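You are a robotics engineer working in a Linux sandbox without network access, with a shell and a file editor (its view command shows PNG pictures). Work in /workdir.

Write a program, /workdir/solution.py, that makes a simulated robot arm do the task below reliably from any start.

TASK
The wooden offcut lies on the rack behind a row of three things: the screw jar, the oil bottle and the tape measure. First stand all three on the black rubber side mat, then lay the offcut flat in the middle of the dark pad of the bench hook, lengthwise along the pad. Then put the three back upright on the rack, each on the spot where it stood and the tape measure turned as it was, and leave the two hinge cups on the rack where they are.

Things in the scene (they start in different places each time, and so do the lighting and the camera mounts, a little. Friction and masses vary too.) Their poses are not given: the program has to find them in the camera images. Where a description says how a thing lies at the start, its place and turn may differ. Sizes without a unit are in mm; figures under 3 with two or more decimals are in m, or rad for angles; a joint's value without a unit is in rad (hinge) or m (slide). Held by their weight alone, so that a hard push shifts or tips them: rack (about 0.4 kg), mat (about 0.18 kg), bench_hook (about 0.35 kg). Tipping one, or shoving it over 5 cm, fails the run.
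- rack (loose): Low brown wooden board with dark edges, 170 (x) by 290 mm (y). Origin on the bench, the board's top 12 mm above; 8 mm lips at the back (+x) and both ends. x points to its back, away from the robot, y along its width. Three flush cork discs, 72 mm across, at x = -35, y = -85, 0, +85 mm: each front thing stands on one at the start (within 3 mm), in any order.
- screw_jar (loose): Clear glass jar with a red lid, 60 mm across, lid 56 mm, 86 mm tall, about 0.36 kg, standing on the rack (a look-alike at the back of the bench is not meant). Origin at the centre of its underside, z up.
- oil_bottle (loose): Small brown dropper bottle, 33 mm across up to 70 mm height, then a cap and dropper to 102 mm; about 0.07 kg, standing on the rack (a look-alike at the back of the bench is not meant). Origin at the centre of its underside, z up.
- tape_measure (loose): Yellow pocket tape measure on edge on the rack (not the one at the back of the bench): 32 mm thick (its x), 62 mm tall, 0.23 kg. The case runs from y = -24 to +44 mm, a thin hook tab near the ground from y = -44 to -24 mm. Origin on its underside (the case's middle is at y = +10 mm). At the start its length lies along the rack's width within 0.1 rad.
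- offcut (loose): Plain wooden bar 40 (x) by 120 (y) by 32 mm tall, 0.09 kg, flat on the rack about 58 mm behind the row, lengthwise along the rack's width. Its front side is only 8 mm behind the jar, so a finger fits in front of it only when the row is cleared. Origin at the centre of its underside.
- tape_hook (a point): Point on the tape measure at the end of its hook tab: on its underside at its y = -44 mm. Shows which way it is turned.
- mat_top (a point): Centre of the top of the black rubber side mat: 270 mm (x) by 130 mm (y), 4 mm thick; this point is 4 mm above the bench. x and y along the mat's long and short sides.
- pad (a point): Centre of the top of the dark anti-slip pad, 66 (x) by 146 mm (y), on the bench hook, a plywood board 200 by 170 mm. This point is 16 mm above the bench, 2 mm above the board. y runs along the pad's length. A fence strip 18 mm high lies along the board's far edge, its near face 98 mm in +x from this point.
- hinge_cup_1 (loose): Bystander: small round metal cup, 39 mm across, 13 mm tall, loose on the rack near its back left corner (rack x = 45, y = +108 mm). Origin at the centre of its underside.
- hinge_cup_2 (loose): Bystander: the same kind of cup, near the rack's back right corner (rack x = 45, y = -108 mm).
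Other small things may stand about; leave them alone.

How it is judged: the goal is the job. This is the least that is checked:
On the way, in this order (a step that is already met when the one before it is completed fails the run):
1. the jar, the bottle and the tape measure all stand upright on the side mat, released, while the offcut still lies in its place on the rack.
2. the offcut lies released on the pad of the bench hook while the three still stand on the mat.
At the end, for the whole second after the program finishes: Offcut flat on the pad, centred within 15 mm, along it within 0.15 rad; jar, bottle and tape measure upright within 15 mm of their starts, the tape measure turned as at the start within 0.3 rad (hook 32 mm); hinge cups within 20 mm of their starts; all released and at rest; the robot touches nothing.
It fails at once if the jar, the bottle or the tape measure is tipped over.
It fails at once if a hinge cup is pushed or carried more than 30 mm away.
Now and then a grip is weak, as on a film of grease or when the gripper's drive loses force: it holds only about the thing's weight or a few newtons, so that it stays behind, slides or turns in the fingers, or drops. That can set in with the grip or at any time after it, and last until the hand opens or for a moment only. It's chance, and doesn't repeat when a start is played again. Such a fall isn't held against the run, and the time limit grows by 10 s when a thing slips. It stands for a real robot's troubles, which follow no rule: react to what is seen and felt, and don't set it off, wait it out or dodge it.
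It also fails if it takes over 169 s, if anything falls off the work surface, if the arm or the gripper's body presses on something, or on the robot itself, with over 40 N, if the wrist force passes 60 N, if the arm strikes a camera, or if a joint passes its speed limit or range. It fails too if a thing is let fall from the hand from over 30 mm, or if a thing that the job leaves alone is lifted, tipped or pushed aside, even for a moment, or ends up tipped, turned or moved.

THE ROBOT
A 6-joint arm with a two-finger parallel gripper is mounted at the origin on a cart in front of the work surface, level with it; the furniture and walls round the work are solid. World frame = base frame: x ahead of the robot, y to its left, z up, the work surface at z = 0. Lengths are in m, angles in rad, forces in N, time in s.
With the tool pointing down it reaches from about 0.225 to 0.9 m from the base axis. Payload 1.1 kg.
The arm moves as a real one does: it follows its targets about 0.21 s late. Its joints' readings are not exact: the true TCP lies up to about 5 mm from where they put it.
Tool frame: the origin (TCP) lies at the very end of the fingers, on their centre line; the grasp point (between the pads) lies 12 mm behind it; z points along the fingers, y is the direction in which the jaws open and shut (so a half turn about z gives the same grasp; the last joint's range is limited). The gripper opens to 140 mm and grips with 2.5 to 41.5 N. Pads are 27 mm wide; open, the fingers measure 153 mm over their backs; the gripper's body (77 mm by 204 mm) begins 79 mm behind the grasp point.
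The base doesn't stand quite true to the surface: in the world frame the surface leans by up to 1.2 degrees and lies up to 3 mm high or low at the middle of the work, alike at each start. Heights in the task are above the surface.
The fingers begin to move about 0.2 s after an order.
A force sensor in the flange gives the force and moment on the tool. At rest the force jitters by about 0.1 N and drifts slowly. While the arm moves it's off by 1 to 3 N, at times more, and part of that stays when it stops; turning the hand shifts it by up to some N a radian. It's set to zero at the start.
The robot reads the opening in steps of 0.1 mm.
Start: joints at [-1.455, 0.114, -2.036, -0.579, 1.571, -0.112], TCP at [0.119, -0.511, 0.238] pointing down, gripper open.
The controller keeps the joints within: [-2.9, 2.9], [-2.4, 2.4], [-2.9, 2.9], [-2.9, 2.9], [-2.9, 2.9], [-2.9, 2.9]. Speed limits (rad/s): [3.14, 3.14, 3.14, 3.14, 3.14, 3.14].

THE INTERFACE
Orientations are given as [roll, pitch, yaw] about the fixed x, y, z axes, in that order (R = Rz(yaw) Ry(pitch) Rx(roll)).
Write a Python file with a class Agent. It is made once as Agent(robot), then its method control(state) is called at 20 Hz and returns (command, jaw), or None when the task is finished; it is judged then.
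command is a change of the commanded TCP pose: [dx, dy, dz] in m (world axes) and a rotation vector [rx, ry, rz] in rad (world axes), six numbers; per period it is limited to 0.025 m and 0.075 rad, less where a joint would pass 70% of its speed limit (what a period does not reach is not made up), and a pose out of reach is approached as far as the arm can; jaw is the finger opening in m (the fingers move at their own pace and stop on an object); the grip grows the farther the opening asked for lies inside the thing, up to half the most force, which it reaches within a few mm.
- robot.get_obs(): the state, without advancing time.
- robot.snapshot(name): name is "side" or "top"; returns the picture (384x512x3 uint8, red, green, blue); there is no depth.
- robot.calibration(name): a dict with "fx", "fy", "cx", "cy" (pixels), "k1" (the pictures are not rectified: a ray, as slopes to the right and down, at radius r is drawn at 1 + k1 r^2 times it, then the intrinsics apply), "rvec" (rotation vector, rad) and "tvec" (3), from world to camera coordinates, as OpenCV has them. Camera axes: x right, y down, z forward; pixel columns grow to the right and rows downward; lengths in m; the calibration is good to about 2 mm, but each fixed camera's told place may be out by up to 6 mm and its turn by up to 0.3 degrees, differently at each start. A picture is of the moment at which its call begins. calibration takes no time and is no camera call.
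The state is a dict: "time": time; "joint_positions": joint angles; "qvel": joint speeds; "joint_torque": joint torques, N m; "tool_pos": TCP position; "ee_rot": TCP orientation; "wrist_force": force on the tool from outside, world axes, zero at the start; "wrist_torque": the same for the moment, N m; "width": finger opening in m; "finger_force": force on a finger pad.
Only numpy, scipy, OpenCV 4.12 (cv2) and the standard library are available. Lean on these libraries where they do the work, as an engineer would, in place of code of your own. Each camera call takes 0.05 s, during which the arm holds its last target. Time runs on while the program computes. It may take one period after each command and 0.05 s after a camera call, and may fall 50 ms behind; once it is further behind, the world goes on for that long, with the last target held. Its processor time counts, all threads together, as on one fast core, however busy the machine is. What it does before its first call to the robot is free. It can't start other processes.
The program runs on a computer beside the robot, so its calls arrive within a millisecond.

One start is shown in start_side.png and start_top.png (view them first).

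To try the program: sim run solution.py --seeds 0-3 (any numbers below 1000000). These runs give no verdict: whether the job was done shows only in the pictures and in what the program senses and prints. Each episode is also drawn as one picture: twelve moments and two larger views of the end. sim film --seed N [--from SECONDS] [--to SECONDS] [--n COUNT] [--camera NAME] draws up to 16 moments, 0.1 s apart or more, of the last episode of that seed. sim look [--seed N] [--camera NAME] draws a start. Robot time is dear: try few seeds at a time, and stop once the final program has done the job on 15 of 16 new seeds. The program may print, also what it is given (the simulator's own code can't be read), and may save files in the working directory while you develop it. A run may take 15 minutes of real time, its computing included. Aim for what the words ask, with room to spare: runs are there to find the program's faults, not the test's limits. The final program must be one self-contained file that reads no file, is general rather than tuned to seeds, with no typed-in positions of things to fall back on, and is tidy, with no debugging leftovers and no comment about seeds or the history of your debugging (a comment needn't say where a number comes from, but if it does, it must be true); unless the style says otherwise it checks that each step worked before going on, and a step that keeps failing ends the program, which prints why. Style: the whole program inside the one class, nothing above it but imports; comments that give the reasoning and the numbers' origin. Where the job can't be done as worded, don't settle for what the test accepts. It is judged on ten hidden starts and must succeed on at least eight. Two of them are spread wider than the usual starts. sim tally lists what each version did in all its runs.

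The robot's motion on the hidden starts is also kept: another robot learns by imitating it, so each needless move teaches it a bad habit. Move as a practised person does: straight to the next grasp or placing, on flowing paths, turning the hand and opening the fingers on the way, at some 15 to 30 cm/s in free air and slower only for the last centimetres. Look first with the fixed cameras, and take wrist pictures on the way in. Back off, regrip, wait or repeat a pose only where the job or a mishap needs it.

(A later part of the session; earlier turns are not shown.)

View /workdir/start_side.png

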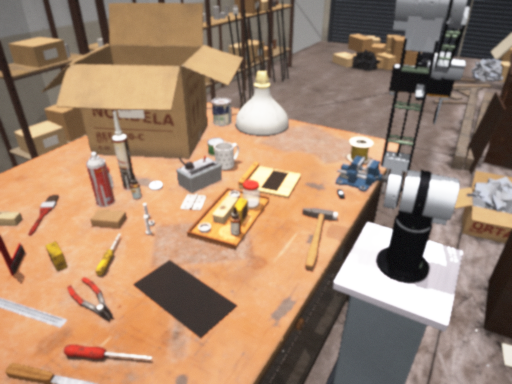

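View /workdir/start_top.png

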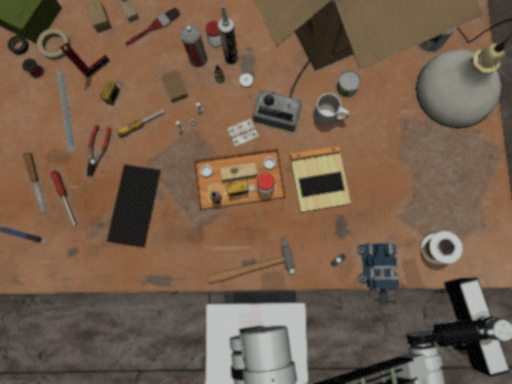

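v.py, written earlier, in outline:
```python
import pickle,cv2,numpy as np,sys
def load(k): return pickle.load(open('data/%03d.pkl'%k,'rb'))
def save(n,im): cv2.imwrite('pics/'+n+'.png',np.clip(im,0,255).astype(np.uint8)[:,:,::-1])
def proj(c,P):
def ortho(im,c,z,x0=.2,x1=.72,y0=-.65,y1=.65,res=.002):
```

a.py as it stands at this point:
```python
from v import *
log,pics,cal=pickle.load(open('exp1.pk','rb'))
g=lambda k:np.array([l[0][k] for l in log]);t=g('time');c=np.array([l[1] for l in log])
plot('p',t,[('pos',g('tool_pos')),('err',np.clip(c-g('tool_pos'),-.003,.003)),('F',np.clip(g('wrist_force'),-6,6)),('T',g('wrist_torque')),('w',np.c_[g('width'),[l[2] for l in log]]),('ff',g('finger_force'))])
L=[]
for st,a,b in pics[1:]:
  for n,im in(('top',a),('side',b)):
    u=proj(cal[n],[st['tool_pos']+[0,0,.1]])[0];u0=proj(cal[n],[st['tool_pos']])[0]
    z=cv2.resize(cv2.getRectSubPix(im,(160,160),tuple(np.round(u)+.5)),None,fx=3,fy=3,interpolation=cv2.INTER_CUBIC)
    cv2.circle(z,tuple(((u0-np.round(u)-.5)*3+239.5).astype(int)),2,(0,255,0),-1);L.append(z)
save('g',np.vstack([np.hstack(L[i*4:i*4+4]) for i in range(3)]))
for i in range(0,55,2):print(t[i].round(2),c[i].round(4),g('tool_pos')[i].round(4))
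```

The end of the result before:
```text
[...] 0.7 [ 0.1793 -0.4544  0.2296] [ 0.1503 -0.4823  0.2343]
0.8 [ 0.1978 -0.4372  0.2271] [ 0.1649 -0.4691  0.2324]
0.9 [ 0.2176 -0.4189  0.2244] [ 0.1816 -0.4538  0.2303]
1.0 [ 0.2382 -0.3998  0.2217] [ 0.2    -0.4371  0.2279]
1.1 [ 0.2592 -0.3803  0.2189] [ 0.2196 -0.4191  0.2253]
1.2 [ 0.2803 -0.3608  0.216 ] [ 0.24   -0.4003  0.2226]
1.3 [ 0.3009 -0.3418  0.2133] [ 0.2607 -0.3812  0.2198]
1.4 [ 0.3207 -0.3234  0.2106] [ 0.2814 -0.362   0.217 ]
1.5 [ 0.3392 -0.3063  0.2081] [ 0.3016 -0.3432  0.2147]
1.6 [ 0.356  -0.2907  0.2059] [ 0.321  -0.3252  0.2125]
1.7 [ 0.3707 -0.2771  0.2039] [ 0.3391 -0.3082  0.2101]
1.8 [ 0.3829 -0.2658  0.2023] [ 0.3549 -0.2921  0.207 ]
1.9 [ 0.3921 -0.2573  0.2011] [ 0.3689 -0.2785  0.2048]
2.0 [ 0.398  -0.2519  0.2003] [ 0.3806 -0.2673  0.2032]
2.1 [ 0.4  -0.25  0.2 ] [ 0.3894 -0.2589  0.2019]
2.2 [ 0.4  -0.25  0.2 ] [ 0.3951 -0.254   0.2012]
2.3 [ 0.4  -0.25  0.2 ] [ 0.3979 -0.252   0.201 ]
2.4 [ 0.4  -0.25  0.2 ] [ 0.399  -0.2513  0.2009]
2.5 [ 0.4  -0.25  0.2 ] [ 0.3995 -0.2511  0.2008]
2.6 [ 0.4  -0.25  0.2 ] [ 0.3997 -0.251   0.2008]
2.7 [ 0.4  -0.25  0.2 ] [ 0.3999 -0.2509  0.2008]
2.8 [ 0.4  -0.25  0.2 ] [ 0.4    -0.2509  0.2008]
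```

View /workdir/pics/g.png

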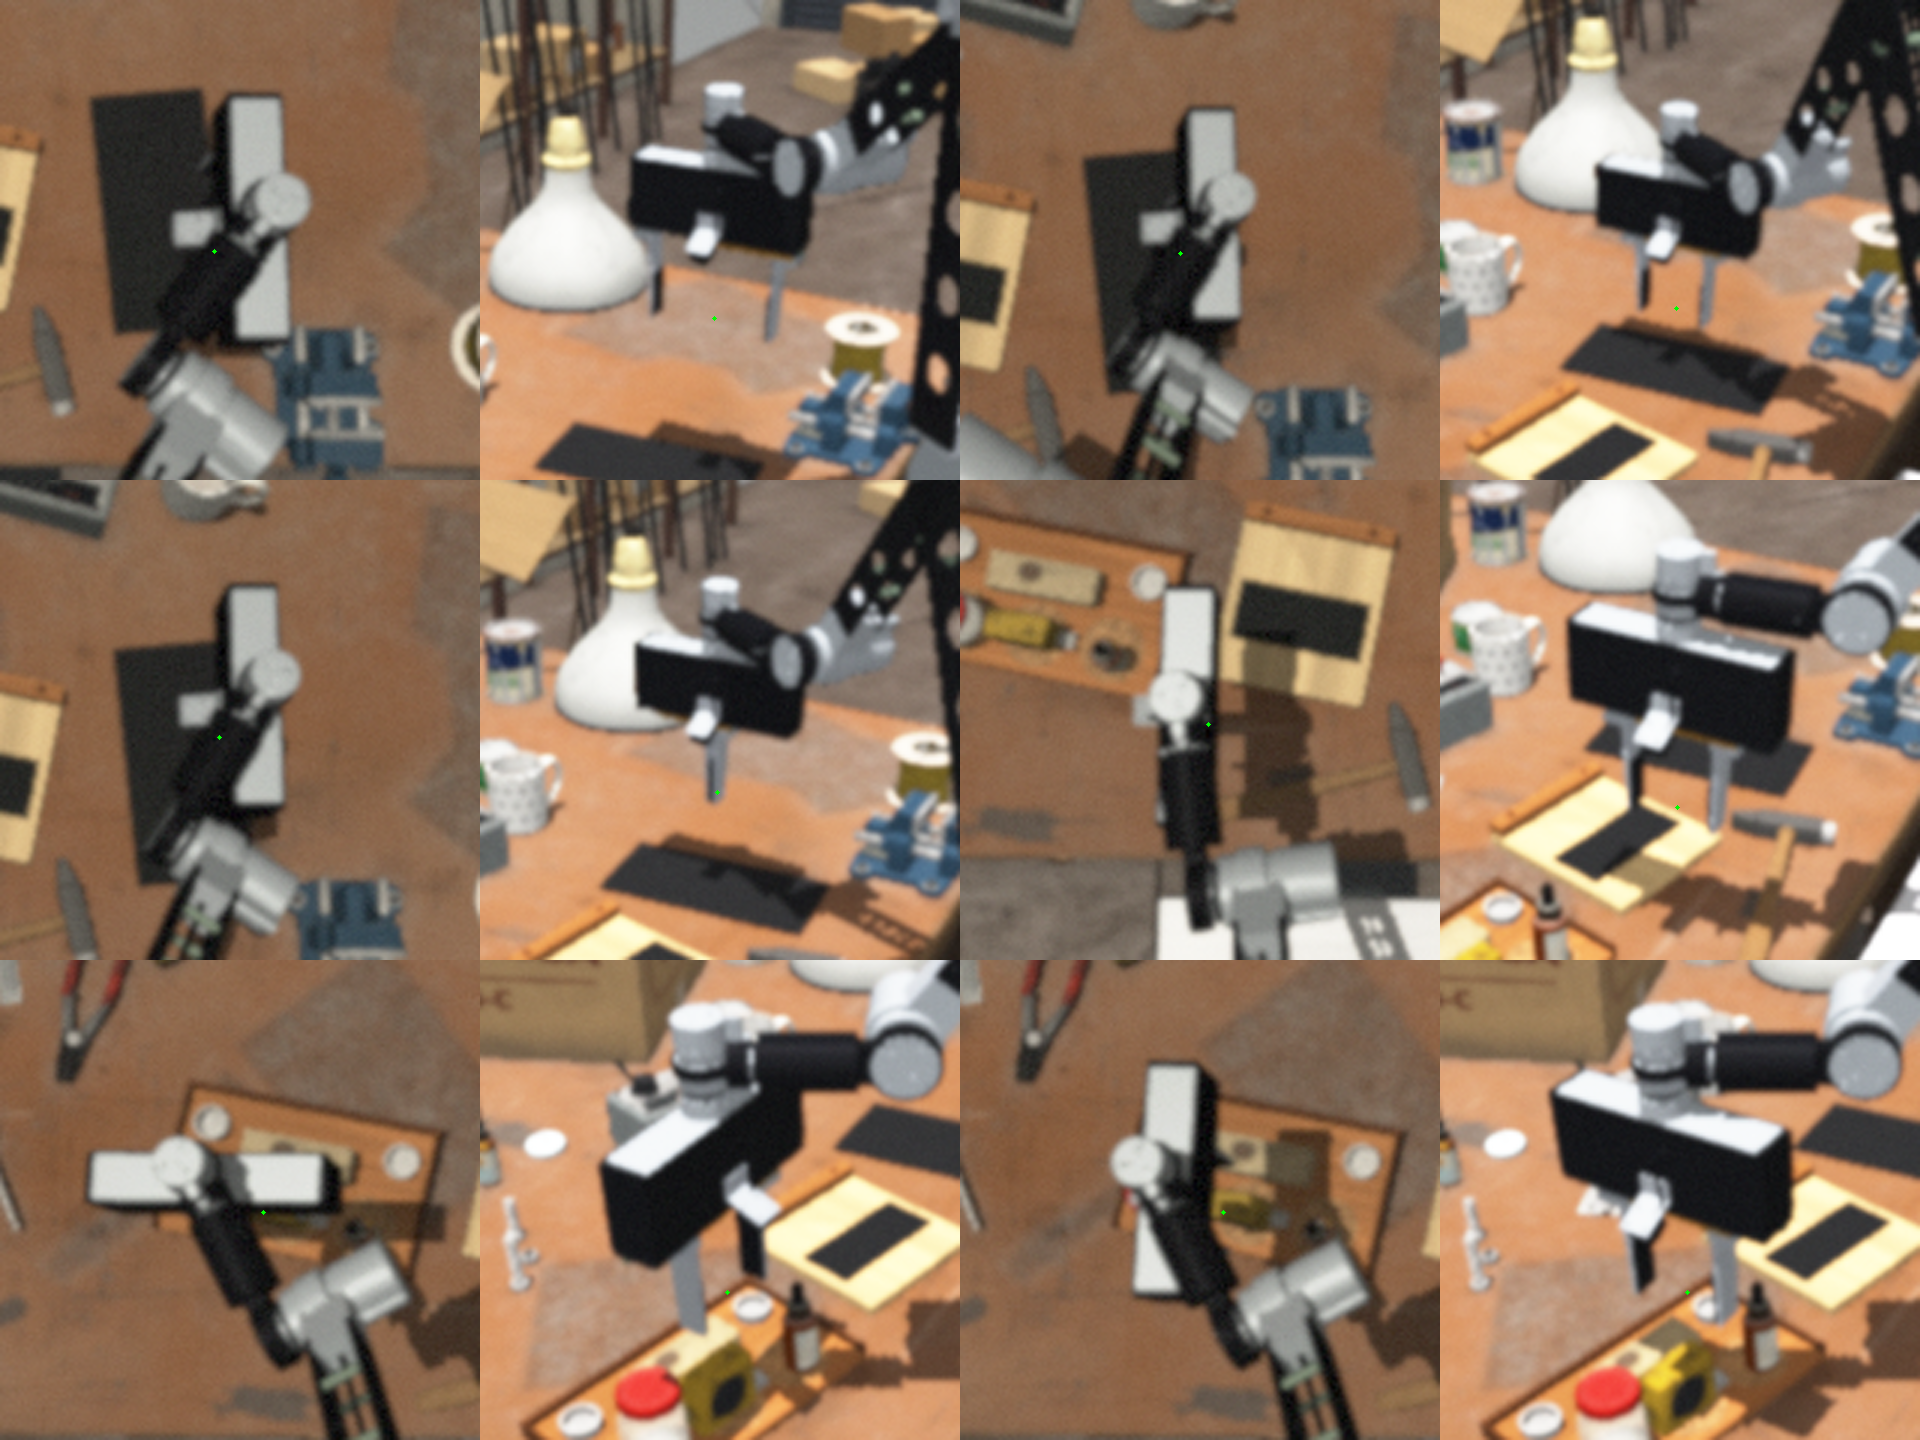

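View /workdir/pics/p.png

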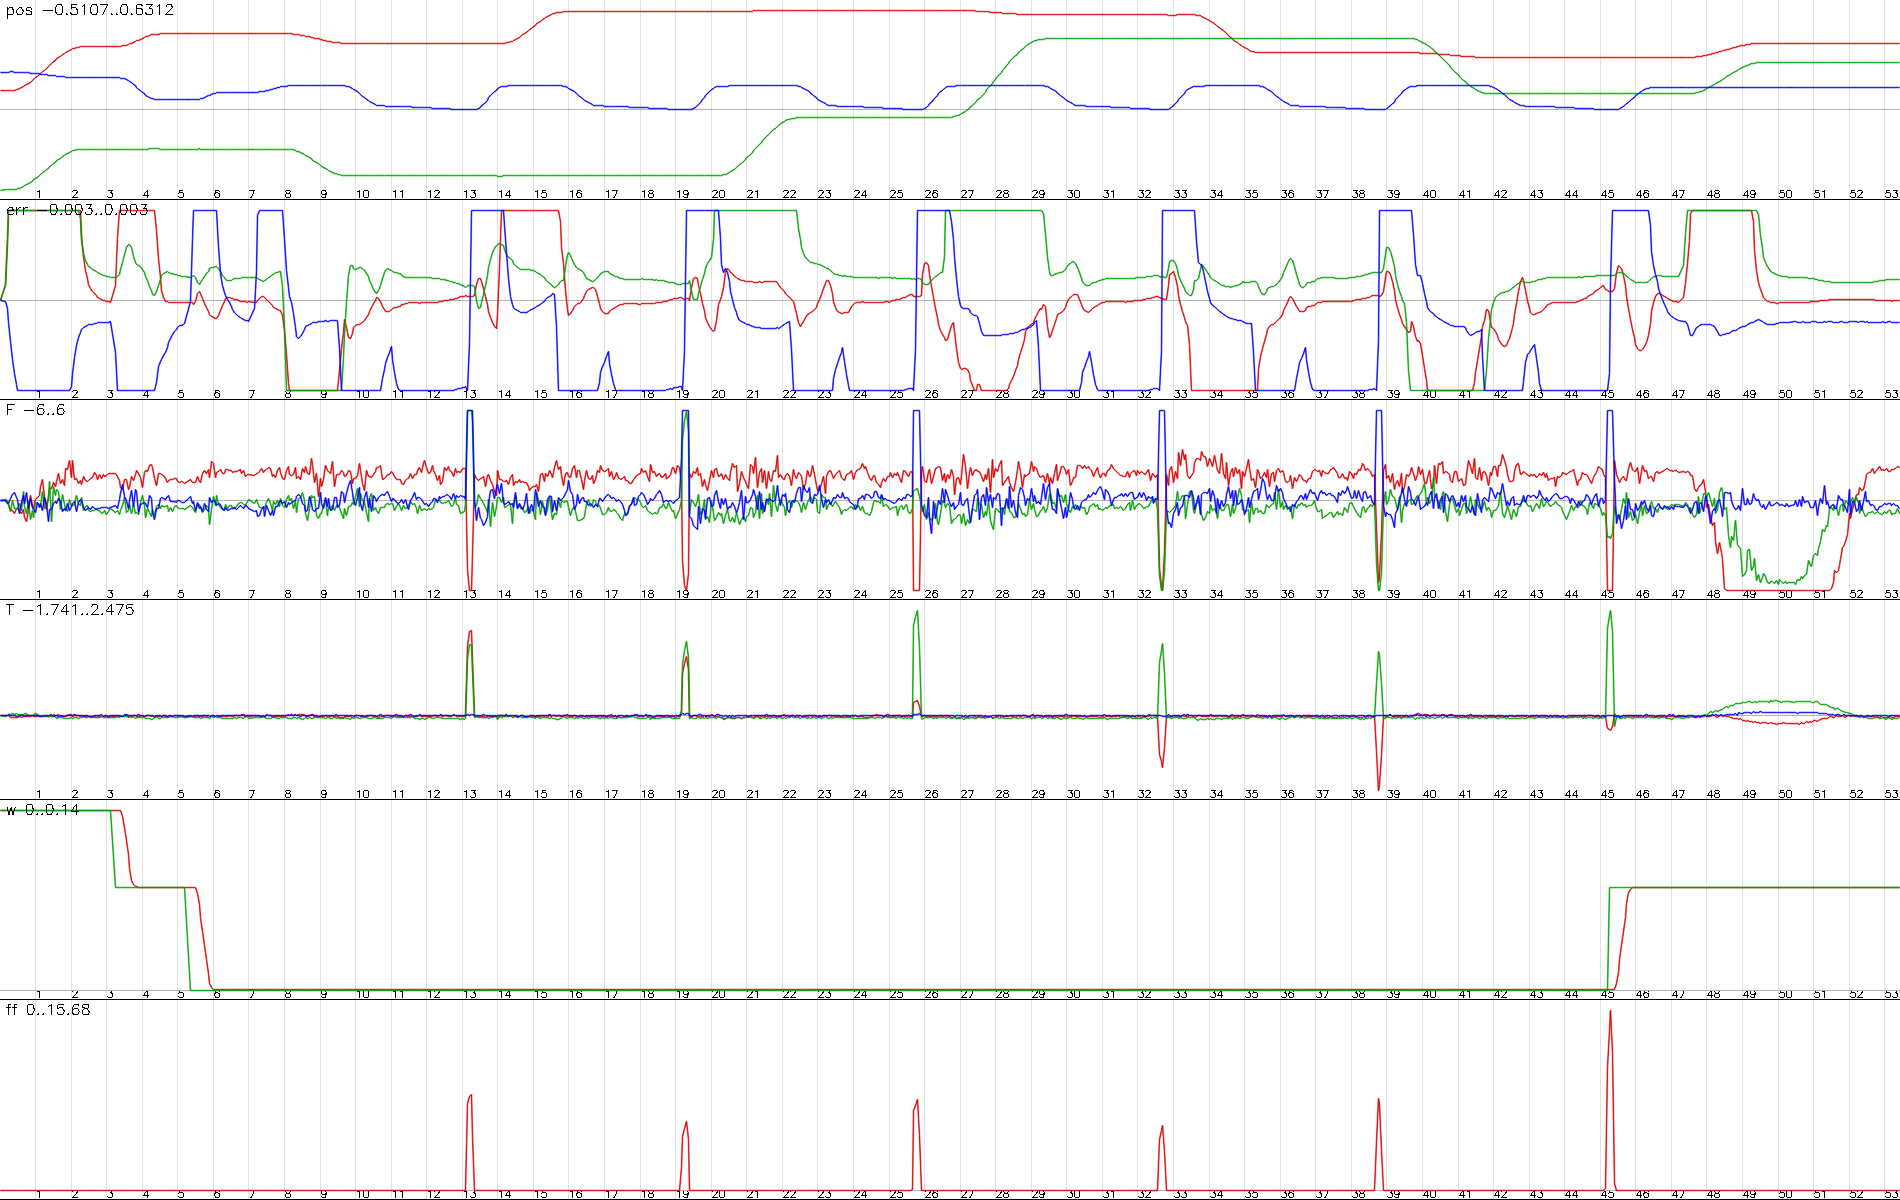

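```bash
cd /workdir; cat > a.py <<'E'
from v import *
from scipy.spatial.transform import Rotation as Ro
# colour samples and gripper close-ups
log,pics,cal=pickle.load(open('exp1.pk','rb'))
L=[]
for st,a,b in pics:
    p=st['tool_pos'];R=Ro.from_euler('xyz',st['ee_rot']).as_matrix()
    g=np.mgrid[-100:100,-150:150].transpose(1,2,0)*.001
    P=p+np.concatenate([g,np.full((200,300,1),-.17)],-1)@R.T
    uv=proj(cal['top'],P).reshape(200,300,2).astype(np.float32)
    z=cv2.resize(cv2.remap(a,uv,None,cv2.INTER_CUBIC),None,fx=2,fy=2)
    cv2.line(z,(300,0),(300,400),(0,255,0));cv2.line(z,(0,200),(600,200),(0,255,0));L.append(z)
L+=[L[0]*0]*2
save('g',np.vstack([np.hstack(L[i*3:i*3+3]) for i in range(3)]))
F=[[],[],[]]
for k in (0,3,11,20,23,25,33,5):
    d=load(k);o=ortho(np.mean(d['top'],0).astype(np.float32),d['ctop'],0,x0=.3,x1=.7,y0=-.55,y1=.55,res=.00225)
    r,g,b=np.log(o.clip(0)+8).transpose(2,0,1)
    F[0].append(np.hstack([o]+[np.dstack([f]*3) for f in((r-g)*200,(g-b)*200,((r+g+b)/3-3)*100)]))
save('f',np.vstack(F[0]))
E
python3 a.py
```

View /workdir/pics/g.png

View /workdir/pics/f.png

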